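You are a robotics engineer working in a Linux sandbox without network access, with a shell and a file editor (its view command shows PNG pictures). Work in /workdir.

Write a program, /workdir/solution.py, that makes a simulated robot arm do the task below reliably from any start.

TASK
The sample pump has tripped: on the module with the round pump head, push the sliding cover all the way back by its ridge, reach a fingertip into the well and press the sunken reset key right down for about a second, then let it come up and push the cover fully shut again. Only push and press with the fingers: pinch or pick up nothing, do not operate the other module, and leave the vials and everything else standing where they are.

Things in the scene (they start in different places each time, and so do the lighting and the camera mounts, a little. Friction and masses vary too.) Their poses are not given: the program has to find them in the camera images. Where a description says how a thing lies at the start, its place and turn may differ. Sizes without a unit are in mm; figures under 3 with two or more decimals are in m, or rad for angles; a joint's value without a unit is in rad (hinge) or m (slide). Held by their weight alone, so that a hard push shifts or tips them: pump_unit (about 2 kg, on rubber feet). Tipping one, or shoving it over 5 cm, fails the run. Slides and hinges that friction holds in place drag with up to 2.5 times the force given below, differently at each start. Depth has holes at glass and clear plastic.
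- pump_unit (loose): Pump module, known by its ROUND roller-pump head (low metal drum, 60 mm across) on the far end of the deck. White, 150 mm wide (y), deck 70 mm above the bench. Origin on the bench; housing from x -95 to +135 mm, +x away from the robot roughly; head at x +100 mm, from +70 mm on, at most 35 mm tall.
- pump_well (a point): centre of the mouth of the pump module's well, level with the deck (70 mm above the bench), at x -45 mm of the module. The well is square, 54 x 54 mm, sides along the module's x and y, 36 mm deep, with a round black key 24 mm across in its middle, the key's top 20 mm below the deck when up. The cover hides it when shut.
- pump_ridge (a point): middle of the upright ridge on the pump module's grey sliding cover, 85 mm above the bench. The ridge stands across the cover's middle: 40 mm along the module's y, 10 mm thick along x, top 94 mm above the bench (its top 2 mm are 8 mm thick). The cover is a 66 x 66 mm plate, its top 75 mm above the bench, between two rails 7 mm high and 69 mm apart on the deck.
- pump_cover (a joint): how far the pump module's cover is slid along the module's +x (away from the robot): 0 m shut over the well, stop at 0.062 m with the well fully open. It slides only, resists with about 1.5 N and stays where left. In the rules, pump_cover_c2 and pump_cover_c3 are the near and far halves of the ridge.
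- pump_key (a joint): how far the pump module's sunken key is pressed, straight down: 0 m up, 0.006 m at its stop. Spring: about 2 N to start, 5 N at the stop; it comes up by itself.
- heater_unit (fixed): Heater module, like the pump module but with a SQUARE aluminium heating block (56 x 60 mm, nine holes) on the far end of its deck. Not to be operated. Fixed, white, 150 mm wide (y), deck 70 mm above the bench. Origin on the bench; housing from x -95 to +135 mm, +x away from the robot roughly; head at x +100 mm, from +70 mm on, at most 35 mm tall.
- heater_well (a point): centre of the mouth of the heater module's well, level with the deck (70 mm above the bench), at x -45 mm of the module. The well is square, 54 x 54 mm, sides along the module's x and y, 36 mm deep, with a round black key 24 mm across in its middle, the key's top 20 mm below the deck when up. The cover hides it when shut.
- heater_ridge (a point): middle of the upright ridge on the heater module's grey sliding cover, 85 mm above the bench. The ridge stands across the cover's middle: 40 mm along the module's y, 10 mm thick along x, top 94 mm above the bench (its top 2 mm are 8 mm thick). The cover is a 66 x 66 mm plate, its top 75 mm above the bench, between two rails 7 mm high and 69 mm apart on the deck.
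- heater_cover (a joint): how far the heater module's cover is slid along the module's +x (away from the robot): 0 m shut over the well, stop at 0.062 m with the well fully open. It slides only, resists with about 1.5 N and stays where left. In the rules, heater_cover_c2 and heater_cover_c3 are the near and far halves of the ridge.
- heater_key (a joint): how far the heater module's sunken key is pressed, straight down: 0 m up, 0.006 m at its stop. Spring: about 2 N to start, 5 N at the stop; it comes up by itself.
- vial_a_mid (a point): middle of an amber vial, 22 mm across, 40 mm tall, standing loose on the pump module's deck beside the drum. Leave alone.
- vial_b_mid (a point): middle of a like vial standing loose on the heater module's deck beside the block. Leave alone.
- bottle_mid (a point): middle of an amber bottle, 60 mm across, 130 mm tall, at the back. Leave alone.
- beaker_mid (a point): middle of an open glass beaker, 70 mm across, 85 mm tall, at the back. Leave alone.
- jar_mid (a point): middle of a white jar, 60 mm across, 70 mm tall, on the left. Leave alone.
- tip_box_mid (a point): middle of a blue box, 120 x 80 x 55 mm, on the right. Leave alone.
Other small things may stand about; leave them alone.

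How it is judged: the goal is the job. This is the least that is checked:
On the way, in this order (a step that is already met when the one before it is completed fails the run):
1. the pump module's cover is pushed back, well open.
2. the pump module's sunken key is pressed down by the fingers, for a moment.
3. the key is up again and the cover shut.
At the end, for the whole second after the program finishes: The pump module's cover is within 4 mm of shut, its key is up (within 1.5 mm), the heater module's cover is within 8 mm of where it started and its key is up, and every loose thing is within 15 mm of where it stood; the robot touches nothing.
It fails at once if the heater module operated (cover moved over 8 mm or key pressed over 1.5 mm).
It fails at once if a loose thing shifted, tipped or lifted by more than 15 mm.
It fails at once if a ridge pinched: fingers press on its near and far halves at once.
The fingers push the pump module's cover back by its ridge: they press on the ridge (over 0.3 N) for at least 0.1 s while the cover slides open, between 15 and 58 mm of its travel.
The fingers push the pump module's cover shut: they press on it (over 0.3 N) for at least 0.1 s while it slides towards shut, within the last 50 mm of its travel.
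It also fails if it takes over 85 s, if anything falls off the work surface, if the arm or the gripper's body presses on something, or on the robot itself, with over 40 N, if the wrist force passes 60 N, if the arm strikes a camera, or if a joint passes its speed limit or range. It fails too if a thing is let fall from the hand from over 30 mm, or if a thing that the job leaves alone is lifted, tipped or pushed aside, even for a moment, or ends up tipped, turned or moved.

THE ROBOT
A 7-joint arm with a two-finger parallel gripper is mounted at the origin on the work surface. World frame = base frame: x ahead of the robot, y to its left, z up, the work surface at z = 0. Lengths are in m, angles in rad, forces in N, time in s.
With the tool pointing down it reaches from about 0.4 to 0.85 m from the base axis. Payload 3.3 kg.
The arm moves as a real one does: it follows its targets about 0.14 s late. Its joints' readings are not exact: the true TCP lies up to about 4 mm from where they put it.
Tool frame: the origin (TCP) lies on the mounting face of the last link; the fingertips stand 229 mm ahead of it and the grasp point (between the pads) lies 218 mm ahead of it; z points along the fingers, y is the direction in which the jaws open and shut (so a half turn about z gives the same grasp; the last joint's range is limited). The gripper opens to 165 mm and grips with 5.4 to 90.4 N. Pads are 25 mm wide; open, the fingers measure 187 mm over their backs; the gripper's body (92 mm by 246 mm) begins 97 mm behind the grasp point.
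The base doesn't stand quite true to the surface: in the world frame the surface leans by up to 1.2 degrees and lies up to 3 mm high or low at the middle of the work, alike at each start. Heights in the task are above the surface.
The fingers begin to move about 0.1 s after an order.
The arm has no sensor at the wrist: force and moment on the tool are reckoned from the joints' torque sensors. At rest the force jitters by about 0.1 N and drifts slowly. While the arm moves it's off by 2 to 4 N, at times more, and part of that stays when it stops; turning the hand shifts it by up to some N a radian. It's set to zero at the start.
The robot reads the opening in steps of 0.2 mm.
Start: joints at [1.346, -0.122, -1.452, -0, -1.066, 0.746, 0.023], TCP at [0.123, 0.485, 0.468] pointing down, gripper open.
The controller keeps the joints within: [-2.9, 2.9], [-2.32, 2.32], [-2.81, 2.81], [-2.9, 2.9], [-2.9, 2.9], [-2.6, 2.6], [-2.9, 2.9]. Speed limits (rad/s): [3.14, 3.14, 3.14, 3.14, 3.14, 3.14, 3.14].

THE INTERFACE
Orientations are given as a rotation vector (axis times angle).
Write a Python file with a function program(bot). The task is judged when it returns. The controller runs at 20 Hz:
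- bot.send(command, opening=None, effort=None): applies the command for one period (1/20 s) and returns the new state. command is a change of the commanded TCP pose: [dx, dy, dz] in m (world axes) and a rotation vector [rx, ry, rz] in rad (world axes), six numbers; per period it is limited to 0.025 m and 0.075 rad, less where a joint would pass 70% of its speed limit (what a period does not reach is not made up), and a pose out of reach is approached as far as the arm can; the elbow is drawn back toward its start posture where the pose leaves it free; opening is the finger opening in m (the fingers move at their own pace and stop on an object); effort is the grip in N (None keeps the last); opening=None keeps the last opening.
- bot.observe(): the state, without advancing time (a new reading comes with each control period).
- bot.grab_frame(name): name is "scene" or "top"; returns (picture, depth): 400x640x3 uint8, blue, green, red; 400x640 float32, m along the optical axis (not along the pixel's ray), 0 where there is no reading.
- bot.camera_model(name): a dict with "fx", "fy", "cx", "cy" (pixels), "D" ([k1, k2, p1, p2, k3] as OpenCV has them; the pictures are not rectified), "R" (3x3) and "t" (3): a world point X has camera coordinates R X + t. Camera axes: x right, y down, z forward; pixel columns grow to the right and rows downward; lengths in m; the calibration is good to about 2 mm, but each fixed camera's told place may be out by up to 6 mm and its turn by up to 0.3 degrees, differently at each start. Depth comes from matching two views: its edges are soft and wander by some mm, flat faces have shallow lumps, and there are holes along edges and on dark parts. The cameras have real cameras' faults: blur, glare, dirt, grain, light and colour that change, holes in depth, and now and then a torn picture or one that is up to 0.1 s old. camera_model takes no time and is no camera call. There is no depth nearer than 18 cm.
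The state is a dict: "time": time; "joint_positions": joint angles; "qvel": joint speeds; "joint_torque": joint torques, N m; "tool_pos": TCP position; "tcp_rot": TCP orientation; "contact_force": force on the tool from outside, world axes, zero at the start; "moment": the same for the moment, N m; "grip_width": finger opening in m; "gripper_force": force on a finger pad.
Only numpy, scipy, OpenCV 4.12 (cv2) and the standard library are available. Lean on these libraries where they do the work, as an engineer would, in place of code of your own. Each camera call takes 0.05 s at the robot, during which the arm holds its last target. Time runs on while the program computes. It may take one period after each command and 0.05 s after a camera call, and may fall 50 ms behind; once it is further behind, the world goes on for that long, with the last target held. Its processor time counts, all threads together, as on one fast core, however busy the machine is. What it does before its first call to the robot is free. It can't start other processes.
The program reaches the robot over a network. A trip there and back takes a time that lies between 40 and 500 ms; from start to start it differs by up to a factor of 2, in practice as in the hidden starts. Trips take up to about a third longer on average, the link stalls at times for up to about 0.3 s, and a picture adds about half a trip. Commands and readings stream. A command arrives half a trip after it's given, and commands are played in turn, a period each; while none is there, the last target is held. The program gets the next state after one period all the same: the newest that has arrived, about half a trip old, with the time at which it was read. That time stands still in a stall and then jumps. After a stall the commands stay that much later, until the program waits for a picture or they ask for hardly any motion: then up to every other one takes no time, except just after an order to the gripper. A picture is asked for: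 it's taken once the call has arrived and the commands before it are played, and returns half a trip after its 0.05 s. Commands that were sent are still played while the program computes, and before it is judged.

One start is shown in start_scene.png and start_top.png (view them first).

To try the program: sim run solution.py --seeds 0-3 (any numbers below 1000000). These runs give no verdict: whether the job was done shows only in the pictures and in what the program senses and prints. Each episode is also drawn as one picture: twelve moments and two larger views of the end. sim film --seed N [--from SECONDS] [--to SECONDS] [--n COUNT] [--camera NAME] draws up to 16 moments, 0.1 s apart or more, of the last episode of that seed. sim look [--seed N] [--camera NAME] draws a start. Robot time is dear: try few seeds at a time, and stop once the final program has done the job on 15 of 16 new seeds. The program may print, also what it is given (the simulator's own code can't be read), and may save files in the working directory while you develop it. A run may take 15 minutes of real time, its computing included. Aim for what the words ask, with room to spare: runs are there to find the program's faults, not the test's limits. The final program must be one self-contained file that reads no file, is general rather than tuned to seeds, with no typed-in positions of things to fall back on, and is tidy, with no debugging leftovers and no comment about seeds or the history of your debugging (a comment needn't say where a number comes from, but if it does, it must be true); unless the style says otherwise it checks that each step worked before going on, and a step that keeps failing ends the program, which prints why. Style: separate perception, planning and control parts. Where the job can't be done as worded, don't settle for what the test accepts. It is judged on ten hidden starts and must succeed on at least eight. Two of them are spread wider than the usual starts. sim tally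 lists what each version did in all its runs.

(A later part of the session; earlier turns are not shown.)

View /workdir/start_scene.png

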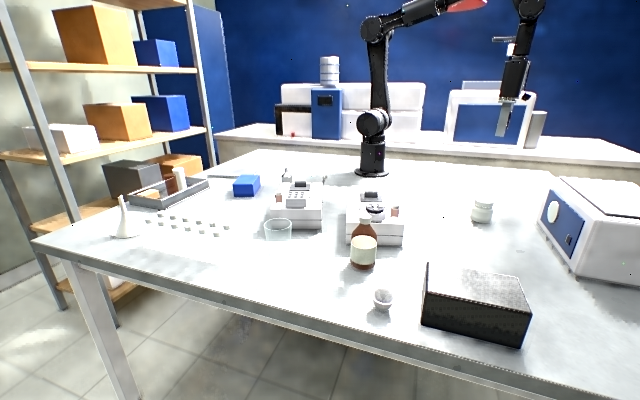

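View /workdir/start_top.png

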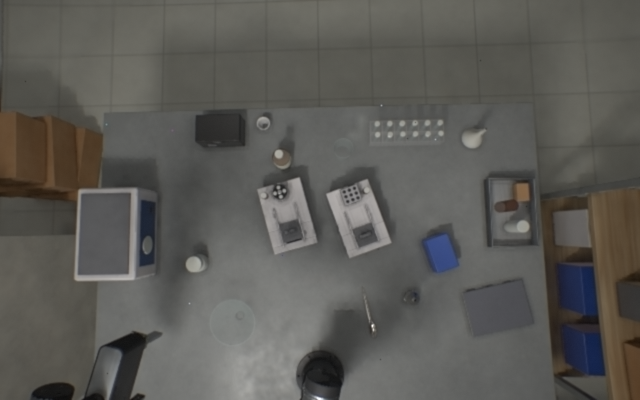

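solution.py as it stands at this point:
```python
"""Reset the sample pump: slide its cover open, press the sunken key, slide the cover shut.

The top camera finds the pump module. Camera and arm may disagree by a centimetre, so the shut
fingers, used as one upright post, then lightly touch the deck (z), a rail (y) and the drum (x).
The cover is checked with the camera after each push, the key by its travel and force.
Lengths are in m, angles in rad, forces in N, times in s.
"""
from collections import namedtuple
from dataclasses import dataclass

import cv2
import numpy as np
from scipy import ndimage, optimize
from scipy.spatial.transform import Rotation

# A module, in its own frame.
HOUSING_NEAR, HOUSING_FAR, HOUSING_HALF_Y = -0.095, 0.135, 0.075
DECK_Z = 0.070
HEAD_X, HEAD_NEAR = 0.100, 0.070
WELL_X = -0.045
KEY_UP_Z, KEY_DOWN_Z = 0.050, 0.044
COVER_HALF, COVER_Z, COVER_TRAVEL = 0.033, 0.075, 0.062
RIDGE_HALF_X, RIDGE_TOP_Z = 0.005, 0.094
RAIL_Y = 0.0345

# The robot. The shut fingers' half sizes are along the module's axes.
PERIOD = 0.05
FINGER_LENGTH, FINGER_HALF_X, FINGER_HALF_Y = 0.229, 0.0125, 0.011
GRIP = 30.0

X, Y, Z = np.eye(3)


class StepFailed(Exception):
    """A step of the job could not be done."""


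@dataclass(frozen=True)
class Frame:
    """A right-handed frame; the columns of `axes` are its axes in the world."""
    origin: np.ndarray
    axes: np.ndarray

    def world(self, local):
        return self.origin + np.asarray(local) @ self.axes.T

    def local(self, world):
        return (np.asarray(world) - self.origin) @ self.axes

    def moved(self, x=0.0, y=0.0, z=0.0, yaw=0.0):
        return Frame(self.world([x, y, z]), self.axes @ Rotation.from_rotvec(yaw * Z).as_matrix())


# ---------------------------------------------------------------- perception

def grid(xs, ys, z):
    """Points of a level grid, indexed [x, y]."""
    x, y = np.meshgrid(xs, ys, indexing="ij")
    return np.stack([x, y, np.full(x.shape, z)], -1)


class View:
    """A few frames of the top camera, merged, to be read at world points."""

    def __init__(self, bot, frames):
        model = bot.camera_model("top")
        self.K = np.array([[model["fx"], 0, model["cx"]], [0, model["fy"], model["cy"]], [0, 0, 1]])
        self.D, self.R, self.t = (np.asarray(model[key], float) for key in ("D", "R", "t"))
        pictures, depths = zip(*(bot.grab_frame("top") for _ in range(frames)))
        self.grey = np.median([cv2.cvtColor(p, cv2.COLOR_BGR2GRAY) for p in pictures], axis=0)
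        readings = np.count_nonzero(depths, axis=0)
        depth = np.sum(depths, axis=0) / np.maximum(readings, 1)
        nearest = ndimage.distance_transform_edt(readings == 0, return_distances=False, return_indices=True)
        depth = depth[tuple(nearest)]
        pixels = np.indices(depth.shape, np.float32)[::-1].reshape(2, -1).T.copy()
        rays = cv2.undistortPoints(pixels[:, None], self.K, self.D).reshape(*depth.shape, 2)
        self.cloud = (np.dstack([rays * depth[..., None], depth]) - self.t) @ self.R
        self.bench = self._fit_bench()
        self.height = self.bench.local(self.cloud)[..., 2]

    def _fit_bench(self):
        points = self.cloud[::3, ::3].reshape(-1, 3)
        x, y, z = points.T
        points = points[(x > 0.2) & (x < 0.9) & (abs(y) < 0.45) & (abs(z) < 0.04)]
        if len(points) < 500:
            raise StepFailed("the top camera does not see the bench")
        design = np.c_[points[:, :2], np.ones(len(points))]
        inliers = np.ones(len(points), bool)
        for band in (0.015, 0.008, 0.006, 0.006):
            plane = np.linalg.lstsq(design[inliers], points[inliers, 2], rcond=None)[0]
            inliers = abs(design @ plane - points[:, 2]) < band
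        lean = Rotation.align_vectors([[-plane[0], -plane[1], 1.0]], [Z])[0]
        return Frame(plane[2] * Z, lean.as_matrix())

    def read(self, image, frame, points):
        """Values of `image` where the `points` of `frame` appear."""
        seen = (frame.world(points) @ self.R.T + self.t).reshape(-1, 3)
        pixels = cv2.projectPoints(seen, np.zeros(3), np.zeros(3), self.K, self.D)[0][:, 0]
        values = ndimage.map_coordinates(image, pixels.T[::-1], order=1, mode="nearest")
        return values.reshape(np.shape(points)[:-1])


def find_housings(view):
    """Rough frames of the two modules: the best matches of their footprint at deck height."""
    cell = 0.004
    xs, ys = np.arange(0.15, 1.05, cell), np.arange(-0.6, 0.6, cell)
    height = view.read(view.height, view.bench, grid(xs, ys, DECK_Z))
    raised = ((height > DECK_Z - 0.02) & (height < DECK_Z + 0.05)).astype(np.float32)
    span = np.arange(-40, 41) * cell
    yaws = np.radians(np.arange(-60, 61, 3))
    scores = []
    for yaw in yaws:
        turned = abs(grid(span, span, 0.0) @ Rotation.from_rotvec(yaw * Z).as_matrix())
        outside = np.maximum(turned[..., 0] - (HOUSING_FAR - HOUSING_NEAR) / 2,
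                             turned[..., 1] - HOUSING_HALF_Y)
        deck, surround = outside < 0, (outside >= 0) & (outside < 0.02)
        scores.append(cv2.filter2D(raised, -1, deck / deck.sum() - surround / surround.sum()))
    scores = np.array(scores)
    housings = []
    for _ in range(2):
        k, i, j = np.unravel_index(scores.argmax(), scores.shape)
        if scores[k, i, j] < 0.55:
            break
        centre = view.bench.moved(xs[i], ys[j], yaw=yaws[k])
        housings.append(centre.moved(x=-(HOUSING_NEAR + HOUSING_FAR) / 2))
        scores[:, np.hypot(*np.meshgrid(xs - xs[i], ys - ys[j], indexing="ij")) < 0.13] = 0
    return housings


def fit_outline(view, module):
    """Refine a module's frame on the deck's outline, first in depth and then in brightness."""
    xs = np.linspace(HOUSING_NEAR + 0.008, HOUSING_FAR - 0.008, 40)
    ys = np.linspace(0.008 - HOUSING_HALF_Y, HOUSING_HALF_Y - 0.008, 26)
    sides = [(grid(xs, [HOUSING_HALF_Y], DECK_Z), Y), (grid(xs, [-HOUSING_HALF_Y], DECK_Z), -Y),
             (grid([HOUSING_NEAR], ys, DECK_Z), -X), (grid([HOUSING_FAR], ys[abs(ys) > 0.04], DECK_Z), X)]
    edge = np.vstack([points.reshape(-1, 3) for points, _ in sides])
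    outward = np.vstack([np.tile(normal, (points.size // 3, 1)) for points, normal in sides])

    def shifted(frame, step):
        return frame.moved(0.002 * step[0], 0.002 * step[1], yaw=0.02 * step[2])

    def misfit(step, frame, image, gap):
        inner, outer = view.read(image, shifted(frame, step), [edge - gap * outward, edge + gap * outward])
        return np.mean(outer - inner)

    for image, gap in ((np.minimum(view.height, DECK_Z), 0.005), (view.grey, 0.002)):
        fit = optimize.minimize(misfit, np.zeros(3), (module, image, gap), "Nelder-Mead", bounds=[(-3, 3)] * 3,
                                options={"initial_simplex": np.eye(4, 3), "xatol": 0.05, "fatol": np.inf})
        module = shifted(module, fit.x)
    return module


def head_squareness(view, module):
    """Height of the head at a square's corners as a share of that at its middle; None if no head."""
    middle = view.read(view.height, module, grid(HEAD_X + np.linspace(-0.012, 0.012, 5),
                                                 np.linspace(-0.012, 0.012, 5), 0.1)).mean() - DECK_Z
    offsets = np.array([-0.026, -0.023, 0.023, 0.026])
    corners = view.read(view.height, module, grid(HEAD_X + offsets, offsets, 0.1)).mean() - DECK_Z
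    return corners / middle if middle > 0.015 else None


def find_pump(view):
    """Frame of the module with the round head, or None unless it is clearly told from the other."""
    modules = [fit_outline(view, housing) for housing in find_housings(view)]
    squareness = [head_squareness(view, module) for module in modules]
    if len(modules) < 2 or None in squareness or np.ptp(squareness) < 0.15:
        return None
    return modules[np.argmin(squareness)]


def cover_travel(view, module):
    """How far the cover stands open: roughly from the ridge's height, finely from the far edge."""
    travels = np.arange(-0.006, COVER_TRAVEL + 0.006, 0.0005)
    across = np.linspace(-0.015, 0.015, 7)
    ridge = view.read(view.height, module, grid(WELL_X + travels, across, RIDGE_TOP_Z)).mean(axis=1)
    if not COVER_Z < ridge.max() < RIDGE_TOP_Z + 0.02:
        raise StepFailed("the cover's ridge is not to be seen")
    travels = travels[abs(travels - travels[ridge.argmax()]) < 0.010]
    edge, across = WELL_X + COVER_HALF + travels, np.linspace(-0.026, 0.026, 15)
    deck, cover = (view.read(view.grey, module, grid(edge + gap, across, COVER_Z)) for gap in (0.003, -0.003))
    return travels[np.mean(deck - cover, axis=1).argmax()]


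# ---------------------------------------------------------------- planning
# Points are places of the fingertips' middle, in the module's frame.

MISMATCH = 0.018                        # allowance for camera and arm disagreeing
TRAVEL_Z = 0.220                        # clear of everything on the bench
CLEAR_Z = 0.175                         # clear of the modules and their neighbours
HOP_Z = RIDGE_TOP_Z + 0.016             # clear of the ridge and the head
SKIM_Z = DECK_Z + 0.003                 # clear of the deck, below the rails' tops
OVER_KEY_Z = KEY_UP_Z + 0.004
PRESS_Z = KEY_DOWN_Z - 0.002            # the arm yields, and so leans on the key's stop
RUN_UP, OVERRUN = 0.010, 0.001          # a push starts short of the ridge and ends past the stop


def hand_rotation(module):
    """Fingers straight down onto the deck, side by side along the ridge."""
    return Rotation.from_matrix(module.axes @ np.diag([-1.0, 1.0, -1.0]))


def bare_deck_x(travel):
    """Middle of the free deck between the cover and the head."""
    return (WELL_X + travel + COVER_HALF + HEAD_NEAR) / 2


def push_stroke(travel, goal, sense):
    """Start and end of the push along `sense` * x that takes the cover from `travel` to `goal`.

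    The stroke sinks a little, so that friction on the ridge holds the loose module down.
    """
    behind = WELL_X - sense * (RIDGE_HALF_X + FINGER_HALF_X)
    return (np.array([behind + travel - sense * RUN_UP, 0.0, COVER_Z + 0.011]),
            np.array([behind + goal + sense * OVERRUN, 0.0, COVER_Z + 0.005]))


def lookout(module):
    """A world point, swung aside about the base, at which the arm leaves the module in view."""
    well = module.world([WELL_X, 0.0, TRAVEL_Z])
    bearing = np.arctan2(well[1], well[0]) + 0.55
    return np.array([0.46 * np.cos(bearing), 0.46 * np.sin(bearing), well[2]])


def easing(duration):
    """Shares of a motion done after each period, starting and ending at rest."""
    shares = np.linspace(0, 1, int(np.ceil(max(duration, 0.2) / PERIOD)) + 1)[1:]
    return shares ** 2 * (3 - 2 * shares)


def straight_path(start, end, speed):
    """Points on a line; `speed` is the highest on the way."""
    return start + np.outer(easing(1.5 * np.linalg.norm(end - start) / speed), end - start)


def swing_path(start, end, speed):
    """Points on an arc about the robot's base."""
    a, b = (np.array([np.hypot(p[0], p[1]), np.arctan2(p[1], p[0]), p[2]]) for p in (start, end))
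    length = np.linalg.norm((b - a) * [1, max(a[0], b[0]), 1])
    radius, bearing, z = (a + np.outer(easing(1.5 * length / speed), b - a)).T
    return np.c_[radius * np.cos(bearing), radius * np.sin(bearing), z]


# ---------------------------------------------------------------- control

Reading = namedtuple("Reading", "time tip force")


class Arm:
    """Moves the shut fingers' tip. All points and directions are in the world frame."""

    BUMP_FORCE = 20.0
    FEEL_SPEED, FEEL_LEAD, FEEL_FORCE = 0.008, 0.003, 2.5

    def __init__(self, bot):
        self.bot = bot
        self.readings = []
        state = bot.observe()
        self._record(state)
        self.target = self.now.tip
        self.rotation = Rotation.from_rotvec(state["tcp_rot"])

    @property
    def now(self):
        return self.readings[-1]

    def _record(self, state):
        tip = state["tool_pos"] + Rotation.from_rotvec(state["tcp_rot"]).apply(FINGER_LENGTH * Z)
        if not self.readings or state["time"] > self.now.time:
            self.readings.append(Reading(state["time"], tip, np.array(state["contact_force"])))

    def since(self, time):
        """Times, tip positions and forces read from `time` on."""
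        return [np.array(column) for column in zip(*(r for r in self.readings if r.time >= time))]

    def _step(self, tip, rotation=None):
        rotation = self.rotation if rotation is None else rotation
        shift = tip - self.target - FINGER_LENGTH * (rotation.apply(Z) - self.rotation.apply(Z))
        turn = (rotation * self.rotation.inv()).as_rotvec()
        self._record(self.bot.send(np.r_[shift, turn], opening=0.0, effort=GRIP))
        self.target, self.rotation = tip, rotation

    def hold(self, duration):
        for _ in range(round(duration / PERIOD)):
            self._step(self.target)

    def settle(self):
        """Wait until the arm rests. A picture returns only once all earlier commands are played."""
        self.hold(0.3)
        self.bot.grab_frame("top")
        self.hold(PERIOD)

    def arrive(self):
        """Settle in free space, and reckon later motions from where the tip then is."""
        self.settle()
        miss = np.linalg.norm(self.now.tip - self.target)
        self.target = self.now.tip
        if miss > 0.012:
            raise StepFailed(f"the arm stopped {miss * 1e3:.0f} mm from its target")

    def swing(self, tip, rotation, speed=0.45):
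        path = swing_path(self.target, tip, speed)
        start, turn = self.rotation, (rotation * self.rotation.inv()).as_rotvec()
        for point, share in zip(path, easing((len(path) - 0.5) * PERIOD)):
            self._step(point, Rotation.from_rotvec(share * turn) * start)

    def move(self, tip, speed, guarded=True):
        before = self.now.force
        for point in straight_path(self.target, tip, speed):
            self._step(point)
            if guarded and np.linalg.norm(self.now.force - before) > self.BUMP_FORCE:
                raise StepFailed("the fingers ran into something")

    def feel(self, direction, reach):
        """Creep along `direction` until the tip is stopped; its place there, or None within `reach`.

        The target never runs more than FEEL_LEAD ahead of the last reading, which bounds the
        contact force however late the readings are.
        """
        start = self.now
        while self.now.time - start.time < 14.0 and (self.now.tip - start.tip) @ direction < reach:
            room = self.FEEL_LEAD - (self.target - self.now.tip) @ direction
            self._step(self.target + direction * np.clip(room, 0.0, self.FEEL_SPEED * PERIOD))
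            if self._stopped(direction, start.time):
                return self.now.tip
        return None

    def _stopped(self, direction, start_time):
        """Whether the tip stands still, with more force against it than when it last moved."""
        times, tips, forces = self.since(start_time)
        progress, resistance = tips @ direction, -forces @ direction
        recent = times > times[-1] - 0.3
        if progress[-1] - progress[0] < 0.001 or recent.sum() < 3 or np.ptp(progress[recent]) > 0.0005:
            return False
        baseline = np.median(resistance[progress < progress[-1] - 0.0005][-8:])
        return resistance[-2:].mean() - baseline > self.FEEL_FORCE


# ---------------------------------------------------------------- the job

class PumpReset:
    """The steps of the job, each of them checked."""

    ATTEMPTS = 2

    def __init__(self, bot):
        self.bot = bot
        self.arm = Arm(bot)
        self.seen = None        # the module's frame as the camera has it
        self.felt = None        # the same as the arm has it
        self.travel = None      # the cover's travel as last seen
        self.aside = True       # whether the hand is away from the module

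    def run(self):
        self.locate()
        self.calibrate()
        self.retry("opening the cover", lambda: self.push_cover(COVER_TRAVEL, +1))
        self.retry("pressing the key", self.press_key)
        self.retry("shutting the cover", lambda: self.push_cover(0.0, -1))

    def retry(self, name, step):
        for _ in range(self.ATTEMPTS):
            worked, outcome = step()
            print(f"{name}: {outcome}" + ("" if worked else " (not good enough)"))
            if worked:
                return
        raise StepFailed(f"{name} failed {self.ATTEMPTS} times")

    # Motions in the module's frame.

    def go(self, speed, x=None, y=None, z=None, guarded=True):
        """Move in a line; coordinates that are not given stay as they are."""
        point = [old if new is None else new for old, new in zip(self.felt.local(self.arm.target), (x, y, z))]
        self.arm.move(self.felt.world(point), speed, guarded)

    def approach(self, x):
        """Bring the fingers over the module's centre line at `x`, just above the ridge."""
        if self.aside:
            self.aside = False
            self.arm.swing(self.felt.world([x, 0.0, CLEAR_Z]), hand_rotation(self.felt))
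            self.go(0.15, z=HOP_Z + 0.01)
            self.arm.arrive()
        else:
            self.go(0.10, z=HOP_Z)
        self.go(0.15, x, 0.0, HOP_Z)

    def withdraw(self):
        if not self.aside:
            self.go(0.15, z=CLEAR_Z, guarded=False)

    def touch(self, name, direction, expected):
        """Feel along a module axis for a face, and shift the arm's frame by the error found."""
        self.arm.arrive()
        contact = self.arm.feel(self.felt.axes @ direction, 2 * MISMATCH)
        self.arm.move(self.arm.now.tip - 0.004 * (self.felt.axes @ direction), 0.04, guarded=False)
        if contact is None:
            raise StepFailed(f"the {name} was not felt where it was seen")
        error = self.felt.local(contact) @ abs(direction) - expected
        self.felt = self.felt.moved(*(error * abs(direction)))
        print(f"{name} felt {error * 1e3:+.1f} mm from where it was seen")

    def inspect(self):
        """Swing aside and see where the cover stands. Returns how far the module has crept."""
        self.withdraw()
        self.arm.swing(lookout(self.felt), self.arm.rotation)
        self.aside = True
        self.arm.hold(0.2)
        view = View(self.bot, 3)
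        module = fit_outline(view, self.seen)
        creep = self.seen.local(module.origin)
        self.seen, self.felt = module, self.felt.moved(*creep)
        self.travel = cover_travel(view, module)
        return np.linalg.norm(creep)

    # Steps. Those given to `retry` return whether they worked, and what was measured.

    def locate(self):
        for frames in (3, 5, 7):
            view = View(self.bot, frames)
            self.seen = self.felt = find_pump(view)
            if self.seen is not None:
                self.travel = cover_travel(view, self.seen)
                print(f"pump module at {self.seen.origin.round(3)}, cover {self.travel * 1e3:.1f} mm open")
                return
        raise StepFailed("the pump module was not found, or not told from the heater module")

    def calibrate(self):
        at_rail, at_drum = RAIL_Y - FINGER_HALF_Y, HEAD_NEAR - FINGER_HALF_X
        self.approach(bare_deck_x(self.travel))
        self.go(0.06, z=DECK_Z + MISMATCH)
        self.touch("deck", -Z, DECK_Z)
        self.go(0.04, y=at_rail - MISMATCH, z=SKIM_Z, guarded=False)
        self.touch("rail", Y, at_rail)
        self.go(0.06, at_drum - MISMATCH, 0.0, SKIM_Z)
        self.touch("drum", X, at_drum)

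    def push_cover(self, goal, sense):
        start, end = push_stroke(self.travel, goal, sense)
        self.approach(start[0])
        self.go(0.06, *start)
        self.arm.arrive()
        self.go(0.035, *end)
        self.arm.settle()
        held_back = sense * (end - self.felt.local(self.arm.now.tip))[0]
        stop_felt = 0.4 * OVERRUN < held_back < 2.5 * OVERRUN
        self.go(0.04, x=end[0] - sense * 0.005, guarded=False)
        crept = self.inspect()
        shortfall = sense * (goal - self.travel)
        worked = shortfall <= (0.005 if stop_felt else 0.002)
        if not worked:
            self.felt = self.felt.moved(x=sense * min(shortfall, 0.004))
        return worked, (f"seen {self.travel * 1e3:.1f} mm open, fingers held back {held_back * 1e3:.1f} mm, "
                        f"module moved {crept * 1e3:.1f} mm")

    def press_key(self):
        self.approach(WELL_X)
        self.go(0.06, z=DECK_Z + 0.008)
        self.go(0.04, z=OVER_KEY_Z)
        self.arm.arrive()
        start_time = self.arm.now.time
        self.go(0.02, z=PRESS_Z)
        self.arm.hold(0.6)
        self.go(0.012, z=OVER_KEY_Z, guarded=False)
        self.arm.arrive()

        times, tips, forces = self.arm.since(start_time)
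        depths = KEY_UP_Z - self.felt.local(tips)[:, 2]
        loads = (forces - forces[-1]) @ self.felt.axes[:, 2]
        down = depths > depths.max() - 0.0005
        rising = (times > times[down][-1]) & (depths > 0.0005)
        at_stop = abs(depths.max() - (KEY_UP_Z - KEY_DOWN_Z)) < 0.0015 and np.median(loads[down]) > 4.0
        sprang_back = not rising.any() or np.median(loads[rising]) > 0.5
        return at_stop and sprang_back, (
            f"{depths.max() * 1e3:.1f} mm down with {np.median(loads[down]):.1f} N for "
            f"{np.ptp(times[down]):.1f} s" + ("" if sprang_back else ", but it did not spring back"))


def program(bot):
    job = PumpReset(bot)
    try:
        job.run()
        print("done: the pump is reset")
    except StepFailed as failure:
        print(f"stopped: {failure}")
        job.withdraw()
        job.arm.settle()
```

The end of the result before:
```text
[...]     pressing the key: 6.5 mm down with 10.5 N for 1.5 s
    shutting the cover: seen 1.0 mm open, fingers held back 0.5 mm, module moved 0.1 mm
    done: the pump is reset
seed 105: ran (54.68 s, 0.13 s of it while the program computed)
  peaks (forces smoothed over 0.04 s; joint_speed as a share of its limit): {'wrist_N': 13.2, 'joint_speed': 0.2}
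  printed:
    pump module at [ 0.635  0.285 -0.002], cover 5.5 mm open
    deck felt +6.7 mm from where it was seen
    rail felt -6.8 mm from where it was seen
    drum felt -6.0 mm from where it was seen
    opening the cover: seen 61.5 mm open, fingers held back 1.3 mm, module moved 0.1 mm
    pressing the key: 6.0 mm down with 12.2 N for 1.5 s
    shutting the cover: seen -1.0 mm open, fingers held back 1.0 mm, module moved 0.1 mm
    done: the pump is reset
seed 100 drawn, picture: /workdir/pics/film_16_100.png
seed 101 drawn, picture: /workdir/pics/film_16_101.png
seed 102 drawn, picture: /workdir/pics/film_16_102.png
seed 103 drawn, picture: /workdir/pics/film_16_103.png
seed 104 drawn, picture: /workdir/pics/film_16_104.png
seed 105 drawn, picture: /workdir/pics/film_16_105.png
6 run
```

```bash
cd /workdir; sed -i 's/self.arm.hold(0.6)/self.arm.hold(0.25)     # the slow turn-round makes up the rest of the second/' solution.py; sim film --seed 102 --from 24 --to 54 --n 12 --camera scene; cat solution.py | sed -n '190,420p'
```

View /workdir/pics/film_16_101.png

```text
picture: /workdir/pics/part_0_102.png
HOP_Z = RIDGE_TOP_Z + 0.016             # clear of the ridge and the head
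SKIM_Z = DECK_Z + 0.003                 # clear of the deck, below the rails' tops
OVER_KEY_Z = KEY_UP_Z + 0.004
PRESS_Z = KEY_DOWN_Z - 0.002            # the arm yields, and so leans on the key's stop
RUN_UP, OVERRUN = 0.010, 0.001          # a push starts short of the ridge and ends past the stop


def hand_rotation(module):
    """Fingers straight down onto the deck, side by side along the ridge."""
    return Rotation.from_matrix(module.axes @ np.diag([-1.0, 1.0, -1.0]))


def bare_deck_x(travel):
    """Middle of the free deck between the cover and the head."""
    return (WELL_X + travel + COVER_HALF + HEAD_NEAR) / 2


def push_stroke(travel, goal, sense):
    """Start and end of the push along `sense` * x that takes the cover from `travel` to `goal`.

    The stroke sinks a little, so that friction on the ridge holds the loose module down.
    """
    behind = WELL_X - sense * (RIDGE_HALF_X + FINGER_HALF_X)
    return (np.array([behind + travel - sense * RUN_UP, 0.0, COVER_Z + 0.011]),
            np.array([behind + goal + sense * OVERRUN, 0.0, COVER_Z + 0.005]))


def lookout(module):
    """A world point, swung aside about the base, at which the arm leaves the module in view."""
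    well = module.world([WELL_X, 0.0, TRAVEL_Z])
    bearing = np.arctan2(well[1], well[0]) + 0.55
    return np.array([0.46 * np.cos(bearing), 0.46 * np.sin(bearing), well[2]])


def easing(duration):
    """Shares of a motion done after each period, starting and ending at rest."""
    shares = np.linspace(0, 1, int(np.ceil(max(duration, 0.2) / PERIOD)) + 1)[1:]
    return shares ** 2 * (3 - 2 * shares)


def straight_path(start, end, speed):
    """Points on a line; `speed` is the highest on the way."""
    return start + np.outer(easing(1.5 * np.linalg.norm(end - start) / speed), end - start)


def swing_path(start, end, speed):
    """Points on an arc about the robot's base."""
    a, b = (np.array([np.hypot(p[0], p[1]), np.arctan2(p[1], p[0]), p[2]]) for p in (start, end))
    length = np.linalg.norm((b - a) * [1, max(a[0], b[0]), 1])
    radius, bearing, z = (a + np.outer(easing(1.5 * length / speed), b - a)).T
    return np.c_[radius * np.cos(bearing), radius * np.sin(bearing), z]


# ---------------------------------------------------------------- control

Reading = namedtuple("Reading", "time tip force")


class Arm:
    """Moves the shut fingers' tip. All points and directions are in the world frame."""

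    BUMP_FORCE = 20.0
    FEEL_SPEED, FEEL_LEAD, FEEL_FORCE = 0.008, 0.003, 2.5

    def __init__(self, bot):
        self.bot = bot
        self.readings = []
        state = bot.observe()
        self._record(state)
        self.target = self.now.tip
        self.rotation = Rotation.from_rotvec(state["tcp_rot"])

    @property
    def now(self):
        return self.readings[-1]

    def _record(self, state):
        tip = state["tool_pos"] + Rotation.from_rotvec(state["tcp_rot"]).apply(FINGER_LENGTH * Z)
        if not self.readings or state["time"] > self.now.time:
            self.readings.append(Reading(state["time"], tip, np.array(state["contact_force"])))

    def since(self, time):
        """Times, tip positions and forces read from `time` on."""
        return [np.array(column) for column in zip(*(r for r in self.readings if r.time >= time))]

    def _step(self, tip, rotation=None):
        rotation = self.rotation if rotation is None else rotation
        shift = tip - self.target - FINGER_LENGTH * (rotation.apply(Z) - self.rotation.apply(Z))
        turn = (rotation * self.rotation.inv()).as_rotvec()
        self._record(self.bot.send(np.r_[shift, turn], opening=0.0, effort=GRIP))
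        self.target, self.rotation = tip, rotation

    def hold(self, duration):
        for _ in range(round(duration / PERIOD)):
            self._step(self.target)

    def settle(self):
        """Wait until the arm rests. A picture returns only once all earlier commands are played."""
        self.hold(0.3)
        self.bot.grab_frame("top")
        self.hold(PERIOD)

    def arrive(self):
        """Settle in free space, and reckon later motions from where the tip then is."""
        self.settle()
        miss = np.linalg.norm(self.now.tip - self.target)
        self.target = self.now.tip
        if miss > 0.012:
            raise StepFailed(f"the arm stopped {miss * 1e3:.0f} mm from its target")

    def swing(self, tip, rotation, speed=0.45):
        path = swing_path(self.target, tip, speed)
        start, turn = self.rotation, (rotation * self.rotation.inv()).as_rotvec()
        for point, share in zip(path, easing((len(path) - 0.5) * PERIOD)):
            self._step(point, Rotation.from_rotvec(share * turn) * start)

    def move(self, tip, speed, guarded=True):
        before = self.now.force
        for point in straight_path(self.target, tip, speed):
            self._step(point)
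            if guarded and np.linalg.norm(self.now.force - before) > self.BUMP_FORCE:
                raise StepFailed("the fingers ran into something")

    def feel(self, direction, reach):
        """Creep along `direction` until the tip is stopped; its place there, or None within `reach`.

        The target never runs more than FEEL_LEAD ahead of the last reading, which bounds the
        contact force however late the readings are.
        """
        start = self.now
        while self.now.time - start.time < 14.0 and (self.now.tip - start.tip) @ direction < reach:
            room = self.FEEL_LEAD - (self.target - self.now.tip) @ direction
            self._step(self.target + direction * np.clip(room, 0.0, self.FEEL_SPEED * PERIOD))
            if self._stopped(direction, start.time):
                return self.now.tip
        return None

    def _stopped(self, direction, start_time):
        """Whether the tip stands still, with more force against it than when it last moved."""
        times, tips, forces = self.since(start_time)
        progress, resistance = tips @ direction, -forces @ direction
        recent = times > times[-1] - 0.3
        if progress[-1] - progress[0] < 0.001 or recent.sum() < 3 or np.ptp(progress[recent]) > 0.0005:
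            return False
        baseline = np.median(resistance[progress < progress[-1] - 0.0005][-8:])
        return resistance[-2:].mean() - baseline > self.FEEL_FORCE


# ---------------------------------------------------------------- the job

class PumpReset:
    """The steps of the job, each of them checked."""

    ATTEMPTS = 2

    def __init__(self, bot):
        self.bot = bot
        self.arm = Arm(bot)
        self.seen = None        # the module's frame as the camera has it
        self.felt = None        # the same as the arm has it
        self.travel = None      # the cover's travel as last seen
        self.aside = True       # whether the hand is away from the module

    def run(self):
        self.locate()
        self.calibrate()
        self.retry("opening the cover", lambda: self.push_cover(COVER_TRAVEL, +1))
        self.retry("pressing the key", self.press_key)
        self.retry("shutting the cover", lambda: self.push_cover(0.0, -1))

    def retry(self, name, step):
        for _ in range(self.ATTEMPTS):
            worked, outcome = step()
            print(f"{name}: {outcome}" + ("" if worked else " (not good enough)"))
            if worked:
                return
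        raise StepFailed(f"{name} failed {self.ATTEMPTS} times")

    # Motions in the module's frame.

    def go(self, speed, x=None, y=None, z=None, guarded=True):
        """Move in a line; coordinates that are not given stay as they are."""
        point = [old if new is None else new for old, new in zip(self.felt.local(self.arm.target), (x, y, z))]
        self.arm.move(self.felt.world(point), speed, guarded)

    def approach(self, x):
        """Bring the fingers over the module's centre line at `x`, just above the ridge."""
        if self.aside:
            self.aside = False
            self.arm.swing(self.felt.world([x, 0.0, CLEAR_Z]), hand_rotation(self.felt))
            self.go(0.15, z=HOP_Z + 0.01)
            self.arm.arrive()
        else:
            self.go(0.10, z=HOP_Z)
        self.go(0.15, x, 0.0, HOP_Z)

    def withdraw(self):
        if not self.aside:
            self.go(0.15, z=CLEAR_Z, guarded=False)

    def touch(self, name, direction, expected):
        """Feel along a module axis for a face, and shift the arm's frame by the error found."""
        self.arm.arrive()
        contact = self.arm.feel(self.felt.axes @ direction, 2 * MISMATCH)
        self.arm.move(self.arm.now.tip - 0.004 * (self.felt.axes @ direction), 0.04, guarded=False)
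        if contact is None:
            raise StepFailed(f"the {name} was not felt where it was seen")
        error = self.felt.local(contact) @ abs(direction) - expected
        self.felt = self.felt.moved(*(error * abs(direction)))
        print(f"{name} felt {error * 1e3:+.1f} mm from where it was seen")

    def inspect(self):
        """Swing aside and see where the cover stands. Returns how far the module has crept."""
        self.withdraw()
        self.arm.swing(lookout(self.felt), self.arm.rotation)
        self.aside = True
        self.arm.hold(0.2)
        view = View(self.bot, 3)
        module = fit_outline(view, self.seen)
        creep = self.seen.local(module.origin)
        self.seen, self.felt = module, self.felt.moved(*creep)
        self.travel = cover_travel(view, module)
        return np.linalg.norm(creep)

    # Steps. Those given to `retry` return whether they worked, and what was measured.

    def locate(self):
        for frames in (3, 5, 7):
            view = View(self.bot, frames)
            self.seen = self.felt = find_pump(view)
            if self.seen is not None:
```

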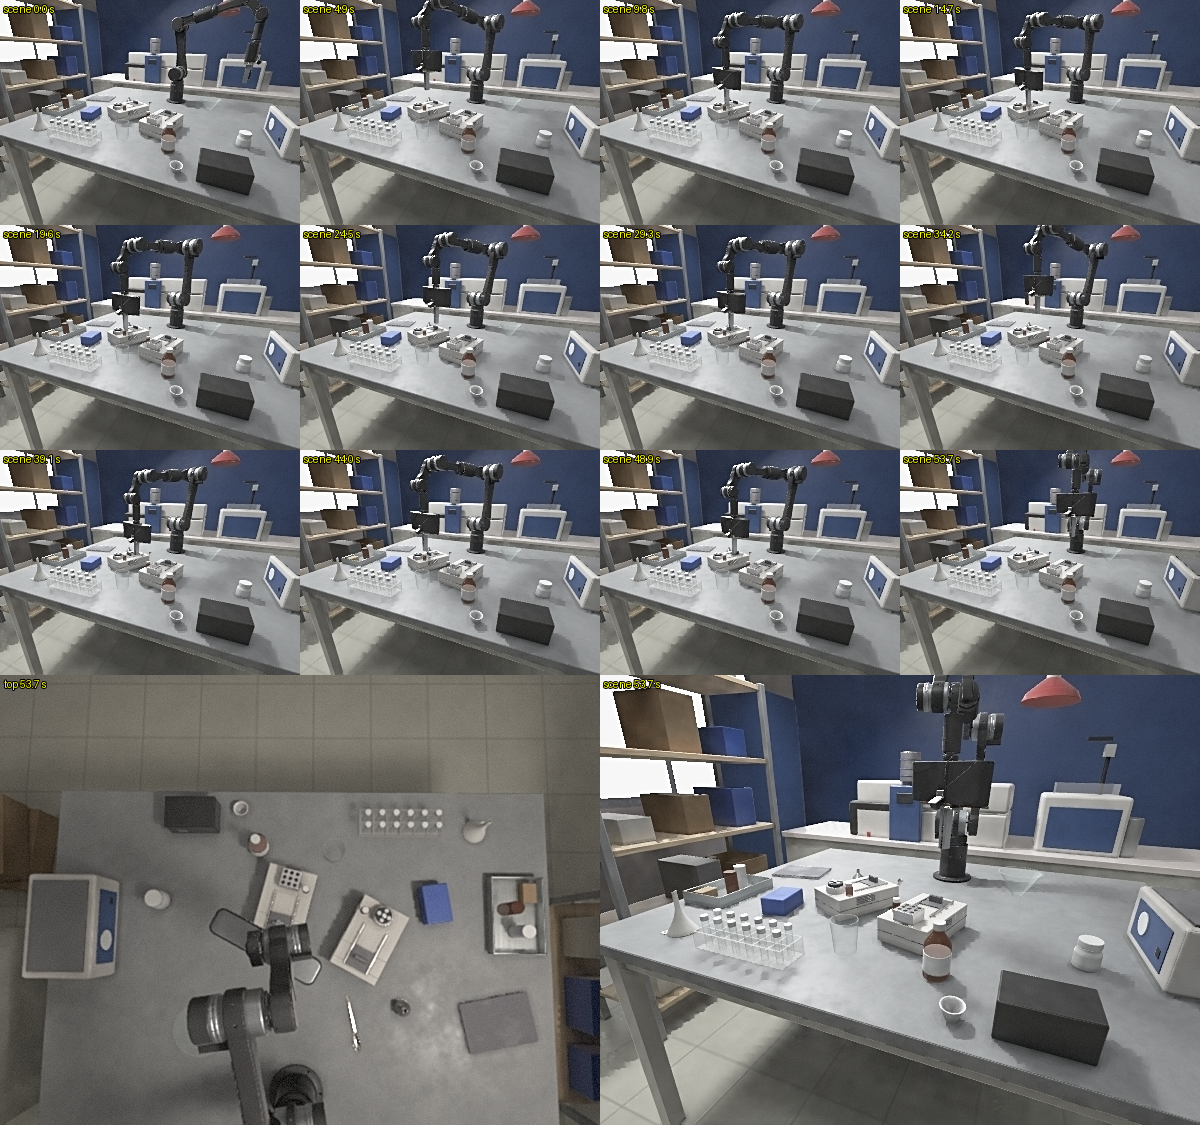

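```bash
cd /workdir; python3 - <<'E'
s=open('solution.py').read()
def rep(a,b):
    global s
    assert s.count(a)==1,a
    s=s.replace(a,b)
rep("+ 0.55\n","+ 0.65\n")
rep('''def push_stroke(travel, goal, sense):
    """Start and end of the push along `sense` * x that takes the cover from `travel` to `goal`.
''','''def push_stroke(goal, sense):
    """Start and end of the push along `sense` * x over the cover's whole travel, to the stop at `goal`.
''')
rep('''    behind = WELL_X - sense * (RIDGE_HALF_X + FINGER_HALF_X)
    return (np.array([behind + travel - sense * RUN_UP, 0.0, COVER_Z + 0.011]),
            np.array([behind + goal + sense * OVERRUN, 0.0, COVER_Z + 0.005]))
''','''    at_stop = WELL_X + goal - sense * (RIDGE_HALF_X + FINGER_HALF_X)
    return (np.array([at_stop - sense * (COVER_TRAVEL + RUN_UP), 0.0, COVER_Z + 0.011]),
            np.array([at_stop + sense * OVERRUN, 0.0, COVER_Z + 0.005]))
''')
rep("push_stroke(self.travel, goal, sense)","push_stroke(goal, sense)")
open('solution.py','w').write(s)
E
sim run solution.py --seeds 200-207 | grep -v 'drawn'
```

```text
seed 200: ran (56.1 s, 0.26 s of it while the program computed)
  peaks (forces smoothed over 0.04 s; joint_speed as a share of its limit): {'wrist_N': 13.82, 'joint_speed': 0.28}
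  printed:
    pump module at [0.435 0.277 0.006], cover 10.0 mm open
    deck felt -3.4 mm from where it was seen
    rail felt +9.4 mm from where it was seen
    drum felt +6.3 mm from where it was seen
    opening the cover: seen 62.5 mm open, fingers held back 1.4 mm, module moved 0.0 mm
    pressing the key: 6.4 mm down with 10.8 N for 1.1 s
    shutting the cover: seen 1.0 mm open, fingers held back 0.6 mm, module moved 0.1 mm
    done: the pump is reset
seed 201: ran (51.11 s, 0.1 s of it while the program computed)
  peaks (forces smoothed over 0.04 s; joint_speed as a share of its limit): {'wrist_N': 14.12, 'joint_speed': 0.25}
  printed:
    pump module at [ 0.555  0.214 -0.003], cover 7.5 mm open
    deck felt +6.7 mm from where it was seen
    rail felt -0.9 mm from where it was seen
    drum felt +2.4 mm from where it was seen
    opening the cover: seen 62.5 mm open, fingers held back 1.4 mm, module moved 0.1 mm
    pressing the key: 6.1 mm down with 14.2 N for 1.2 s
    shutting the cover: seen 0.5 mm open, fingers held back 0.6 mm, module moved 0.1 mm
    done: the pump is reset
seed 202: ran (59.93 s, 0.22 s of it while the program computed)
  peaks (forces smoothed over 0.04 s; joint_speed as a share of its limit): {'wrist_N': 15.31, 'joint_speed': 0.28}
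  printed:
    pump module at [0.523 0.059 0.011], cover 4.5 mm open
    deck felt -6.9 mm from where it was seen
    rail felt +3.9 mm from where it was seen
    drum felt +1.1 mm from where it was seen
    opening the cover: seen 62.5 mm open, fingers held back 1.4 mm, module moved 0.0 mm
    pressing the key: 6.1 mm down with 12.2 N for 1.1 s
    shutting the cover: seen 1.0 mm open, fingers held back 0.7 mm, module moved 0.0 mm
    done: the pump is reset
seed 203: ran (54.51 s, 0.28 s of it while the program computed)
  peaks (forces smoothed over 0.04 s; joint_speed as a share of its limit): {'wrist_N': 12.48, 'joint_speed': 0.22}
  printed:
    pump module at [0.656 0.042 0.004], cover 7.5 mm open
    deck felt +1.0 mm from where it was seen
    rail felt -5.5 mm from where it was seen
    drum felt +7.2 mm from where it was seen
    opening the cover: seen 63.0 mm open, fingers held back 1.4 mm, module moved 0.0 mm
    pressing the key: 6.3 mm down with 11.1 N for 1.2 s
    shutting the cover: seen 1.0 mm open, fingers held back 0.8 mm, module moved 0.1 mm
    done: the pump is reset
seed 204: ran (52.07 s, 0.17 s of it while the program computed)
  peaks (forces smoothed over 0.04 s; joint_speed as a share of its limit): {'wrist_N': 16.04, 'joint_speed': 0.3}
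  printed:
    pump module at [ 0.456  0.192 -0.   ], cover 5.5 mm open
    deck felt +3.5 mm from where it was seen
    rail felt +6.6 mm from where it was seen
    drum felt -0.1 mm from where it was seen
    opening the cover: seen 62.0 mm open, fingers held back 1.3 mm, module moved 0.2 mm
    pressing the key: 6.1 mm down with 14.6 N for 1.2 s
    shutting the cover: seen 0.5 mm open, fingers held back 0.9 mm, module moved 0.2 mm
    done: the pump is reset
seed 205: ran (59.48 s, 0.12 s of it while the program computed)
  peaks (forces smoothed over 0.04 s; joint_speed as a share of its limit): {'wrist_N': 14.03, 'joint_speed': 0.25}
  printed:
    pump module at [0.562 0.244 0.005], cover 10.0 mm open
    deck felt -0.9 mm from where it was seen
    rail felt -0.0 mm from where it was seen
    drum felt +1.4 mm from where it was seen
    opening the cover: seen 63.0 mm open, fingers held back 1.4 mm, module moved 0.0 mm
    pressing the key: 6.0 mm down with 12.4 N for 1.2 s
    shutting the cover: seen -1.0 mm open, fingers held back 0.7 mm, module moved 0.0 mm
    done: the pump is reset
seed 206: ran (57.69 s, 0.19 s of it while the program computed)
  peaks (forces smoothed over 0.04 s; joint_speed as a share of its limit): {'wrist_N': 13.85, 'joint_speed': 0.29}
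  printed:
    pump module at [ 0.494  0.068 -0.001], cover 3.0 mm open
    deck felt +4.1 mm from where it was seen
    rail felt +0.7 mm from where it was seen
    drum felt +3.9 mm from where it was seen
    opening the cover: seen 62.0 mm open, fingers held back 1.3 mm, module moved 0.1 mm
    pressing the key: 6.4 mm down with 10.1 N for 1.1 s
    shutting the cover: seen 0.5 mm open, fingers held back 0.7 mm, module moved 0.0 mm
    done: the pump is reset
seed 207: ran (61.09 s, 0.18 s of it while the program computed)
  peaks (forces smoothed over 0.04 s; joint_speed as a share of its limit): {'wrist_N': 12.81, 'joint_speed': 0.23}
  printed:
    pump module at [0.615 0.12  0.005], cover 8.5 mm open
    deck felt -0.2 mm from where it was seen
    rail felt +4.0 mm from where it was seen
    drum felt +8.5 mm from where it was seen
    opening the cover: seen 61.0 mm open, fingers held back 1.3 mm, module moved 0.0 mm
    pressing the key: 6.3 mm down with 10.5 N for 1.1 s
    shutting the cover: seen 0.0 mm open, fingers held back 0.8 mm, module moved 0.0 mm
    done: the pump is reset
8 run
```

```bash
cd /workdir; sim run solution.py --seeds 208-215 | grep -v 'drawn'; sim tally; python3 - <<'E'
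import cv2,glob,numpy as np
t=[]
for s in range(200,216):
    im=cv2.imread(glob.glob(f'/workdir/pics/film_*_{s}.png')[0])
    c=cv2.resize(im[810:1020,150:470],None,fx=1.5,fy=1.5,interpolation=cv2.INTER_CUBIC); cv2.putText(c,str(s),(5,20),0,.7,(0,255,255),2); t.append(c)
cv2.imwrite('/workdir/pics/ends.png',np.vstack([np.hstack(t[i:i+4]) for i in range(0,16,4)]))
E
```

View /workdir/pics/ends.png

```text
seed 208: ran (52.41 s, 0.19 s of it while the program computed)
  peaks (forces smoothed over 0.04 s; joint_speed as a share of its limit): {'wrist_N': 13.17, 'joint_speed': 0.28}
  printed:
    pump module at [ 0.474  0.267 -0.007], cover 12.5 mm open
    deck felt +10.2 mm from where it was seen
    rail felt +2.6 mm from where it was seen
    drum felt +4.0 mm from where it was seen
    opening the cover: seen 63.0 mm open, fingers held back 1.3 mm, module moved 0.0 mm
    pressing the key: 6.4 mm down with 10.5 N for 1.2 s
    shutting the cover: seen 0.5 mm open, fingers held back 0.7 mm, module moved 0.0 mm
    done: the pump is reset
seed 209: ran (60.46 s, 0.2 s of it while the program computed)
  peaks (forces smoothed over 0.04 s; joint_speed as a share of its limit): {'wrist_N': 14.61, 'joint_speed': 0.26}
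  printed:
    pump module at [ 0.559 -0.153 -0.002], cover 7.5 mm open
    deck felt +5.6 mm from where it was seen
    rail felt +7.4 mm from where it was seen
    drum felt +4.0 mm from where it was seen
    opening the cover: seen 61.0 mm open, fingers held back 1.4 mm, module moved 0.1 mm
    pressing the key: 6.2 mm down with 12.9 N for 1.1 s
    shutting the cover: seen 0.0 mm open, fingers held back 0.7 mm, module moved 0.1 mm
    done: the pump is reset
seed 210: ran (63.69 s, 0.21 s of it while the program computed)
  peaks (forces smoothed over 0.04 s; joint_speed as a share of its limit): {'wrist_N': 13.27, 'joint_speed': 0.22}
  printed:
    pump module at [ 0.612 -0.262  0.007], cover 4.5 mm open
    deck felt -2.6 mm from where it was seen
    rail felt +10.5 mm from where it was seen
    drum felt +1.5 mm from where it was seen
    opening the cover: seen 61.5 mm open, fingers held back 1.5 mm, module moved 0.0 mm
    pressing the key: 6.1 mm down with 12.1 N for 1.1 s
    shutting the cover: seen 0.5 mm open, fingers held back 0.7 mm, module moved 0.1 mm
    done: the pump is reset
seed 211: ran (64.65 s, 0.21 s of it while the program computed)
  peaks (forces smoothed over 0.04 s; joint_speed as a share of its limit): {'wrist_N': 13.89, 'joint_speed': 0.28}
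  printed:
    pump module at [ 0.506  0.109 -0.002], cover 13.5 mm open
    deck felt +5.9 mm from where it was seen
    rail felt +8.0 mm from where it was seen
    drum felt +7.8 mm from where it was seen
    opening the cover: seen 63.0 mm open, fingers held back 1.5 mm, module moved 0.1 mm
    pressing the key: 6.5 mm down with 10.8 N for 1.3 s
    shutting the cover: seen 1.5 mm open, fingers held back 0.7 mm, module moved 0.0 mm
    done: the pump is reset
seed 212: ran (52.68 s, 0.16 s of it while the program computed)
  peaks (forces smoothed over 0.04 s; joint_speed as a share of its limit): {'wrist_N': 15.86, 'joint_speed': 0.28}
  printed:
    pump module at [ 0.472 -0.212 -0.002], cover 7.5 mm open
    deck felt +4.8 mm from where it was seen
    rail felt +0.6 mm from where it was seen
    drum felt +2.9 mm from where it was seen
    opening the cover: seen 62.5 mm open, fingers held back 1.5 mm, module moved 0.3 mm
    pressing the key: 6.0 mm down with 15.3 N for 1.1 s
    shutting the cover: seen 0.5 mm open, fingers held back 0.3 mm, module moved 0.2 mm
    done: the pump is reset
seed 213: ran (62.2 s, 0.24 s of it while the program computed)
  peaks (forces smoothed over 0.04 s; joint_speed as a share of its limit): {'wrist_N': 12.49, 'joint_speed': 0.23}
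  printed:
    pump module at [ 0.577 -0.232  0.001], cover 7.0 mm open
    deck felt +3.6 mm from where it was seen
    rail felt -2.0 mm from where it was seen
    drum felt +9.0 mm from where it was seen
    opening the cover: seen 61.5 mm open, fingers held back 1.5 mm, module moved 0.1 mm
    pressing the key: 6.5 mm down with 9.8 N for 1.2 s
    shutting the cover: seen 0.0 mm open, fingers held back 0.8 mm, module moved 0.1 mm
    done: the pump is reset
seed 214: ran (54.5 s, 0.18 s of it while the program computed)
  peaks (forces smoothed over 0.04 s; joint_speed as a share of its limit): {'wrist_N': 14.25, 'joint_speed': 0.3}
  printed:
    pump module at [ 0.48   0.122 -0.004], cover 2.5 mm open
    deck felt +7.8 mm from where it was seen
    rail felt +3.6 mm from where it was seen
    drum felt +7.4 mm from where it was seen
    opening the cover: seen 62.5 mm open, fingers held back 1.3 mm, module moved 0.1 mm
    pressing the key: 6.3 mm down with 13.0 N for 1.1 s
    shutting the cover: seen 0.5 mm open, fingers held back 0.8 mm, module moved 0.0 mm
    done: the pump is reset
seed 215: ran (50.95 s, 0.22 s of it while the program computed)
  peaks (forces smoothed over 0.04 s; joint_speed as a share of its limit): {'wrist_N': 12.87, 'joint_speed': 0.26}
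  printed:
    pump module at [ 0.565  0.096 -0.002], cover 3.5 mm open
    deck felt +5.9 mm from where it was seen
    rail felt -1.4 mm from where it was seen
    drum felt +3.6 mm from where it was seen
    opening the cover: seen 62.0 mm open, fingers held back 1.4 mm, module moved 0.0 mm
    pressing the key: 6.3 mm down with 11.2 N for 1.2 s
    shutting the cover: seen 0.5 mm open, fingers held back 0.7 mm, module moved 0.1 mm
    done: the pump is reset
8 run
version 1, grab.py: 4 runs, on seeds 0-3; peak wrist force 0 N, highest fall 0 mm, largest shift of a thing to be left alone 0 mm
version 2, exp1.py: 1 runs, on seeds 1; peak wrist force 16 N, highest fall 0 mm, largest shift of a thing to be left alone 0 mm
version 3, dev.py: 1 runs, on seeds 1; peak wrist force 12 N, highest fall 0 mm, largest shift of a thing to be left alone 2 mm
version 4, dev.py: 4 runs, on seeds 0-3; peak wrist force 14 N, highest fall 0 mm, largest shift of a thing to be left alone 0 mm
version 5, solution.py: 6 runs, on seeds 100-105; peak wrist force 16 N, highest fall 0 mm, largest shift of a thing to be left alone 0 mm
version 6, solution.py as it stands: 16 runs, on seeds 200-215; peak wrist force 16 N, highest fall 0 mm, largest shift of a thing to be left alone 0 mm
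```

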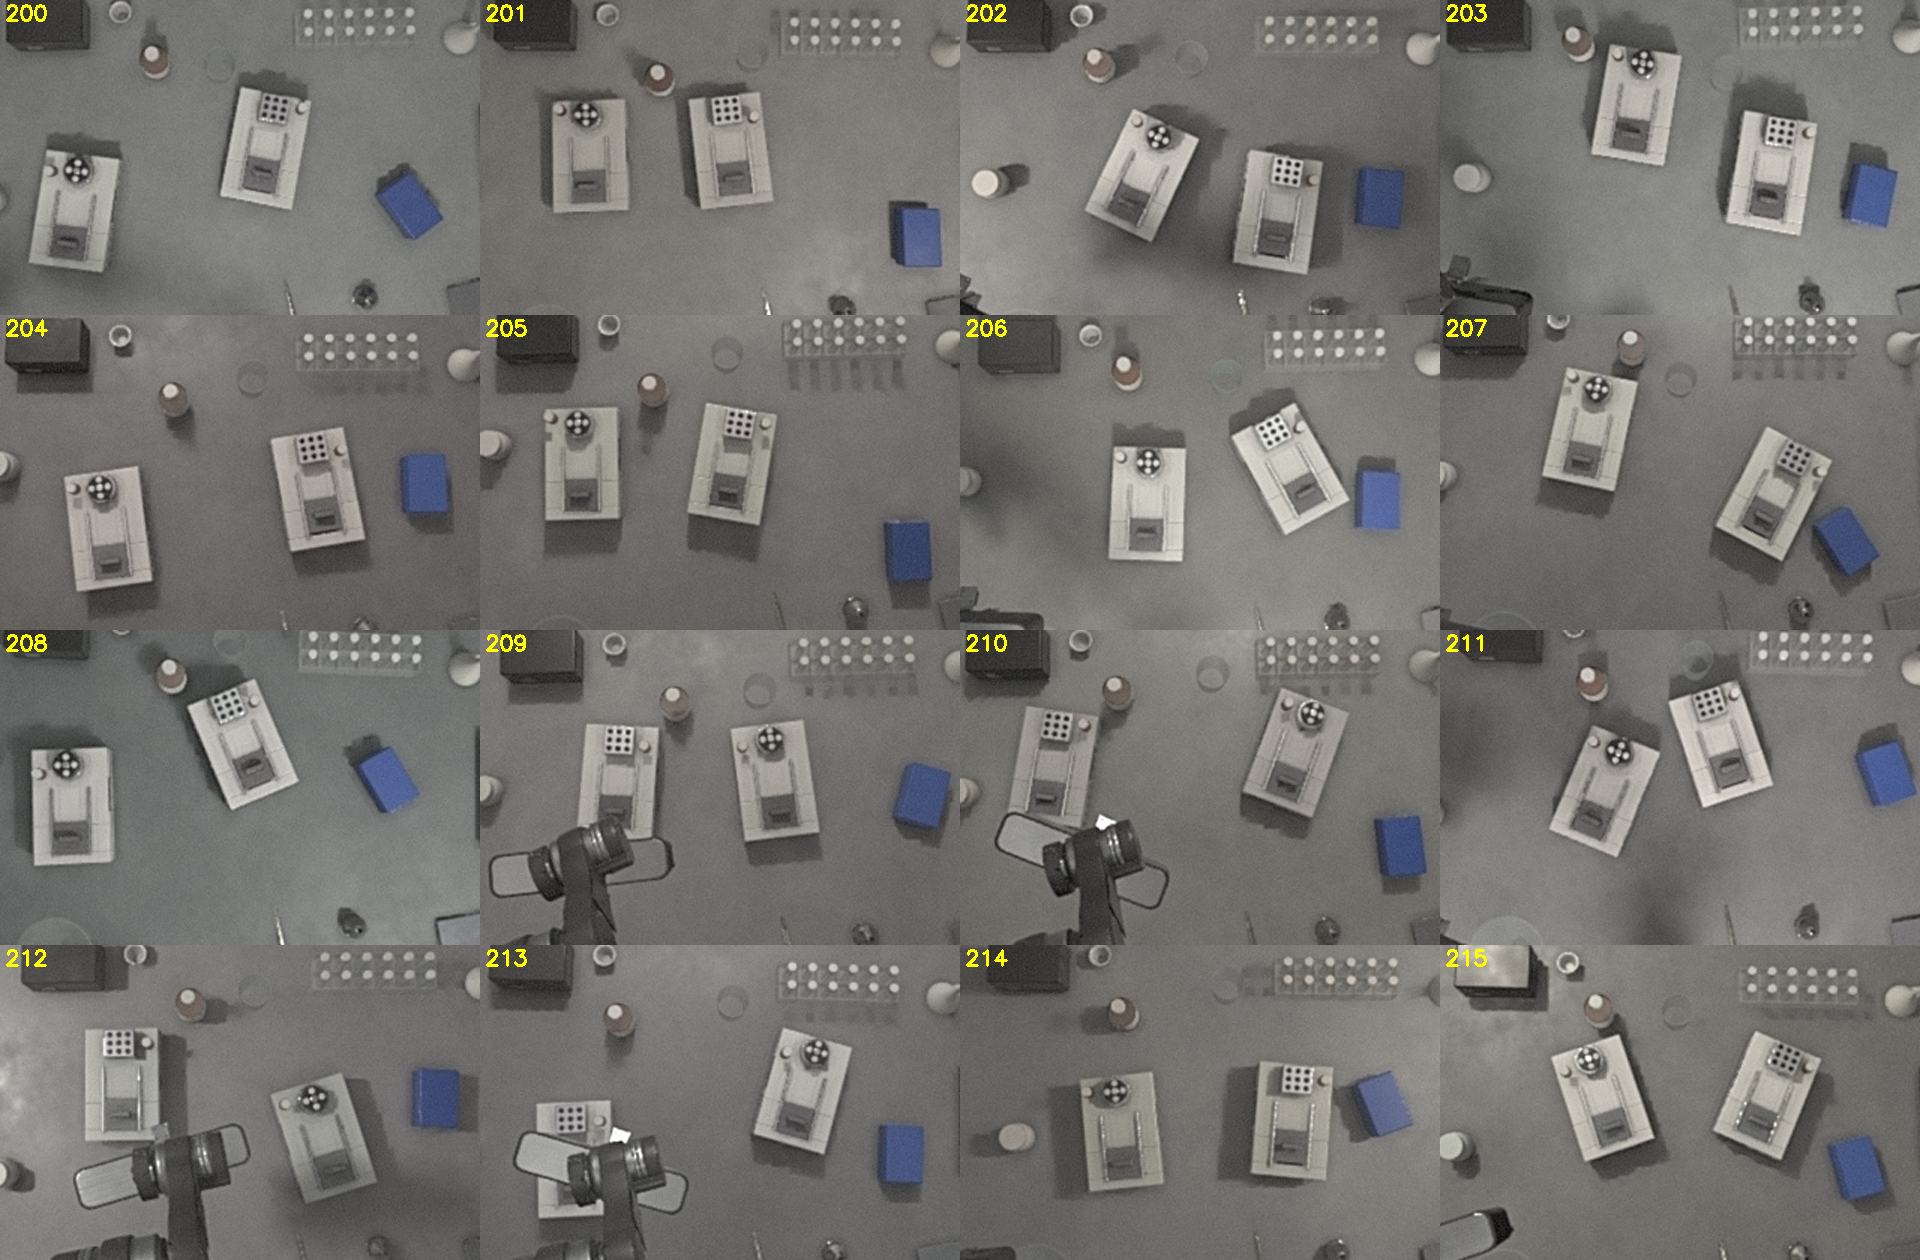

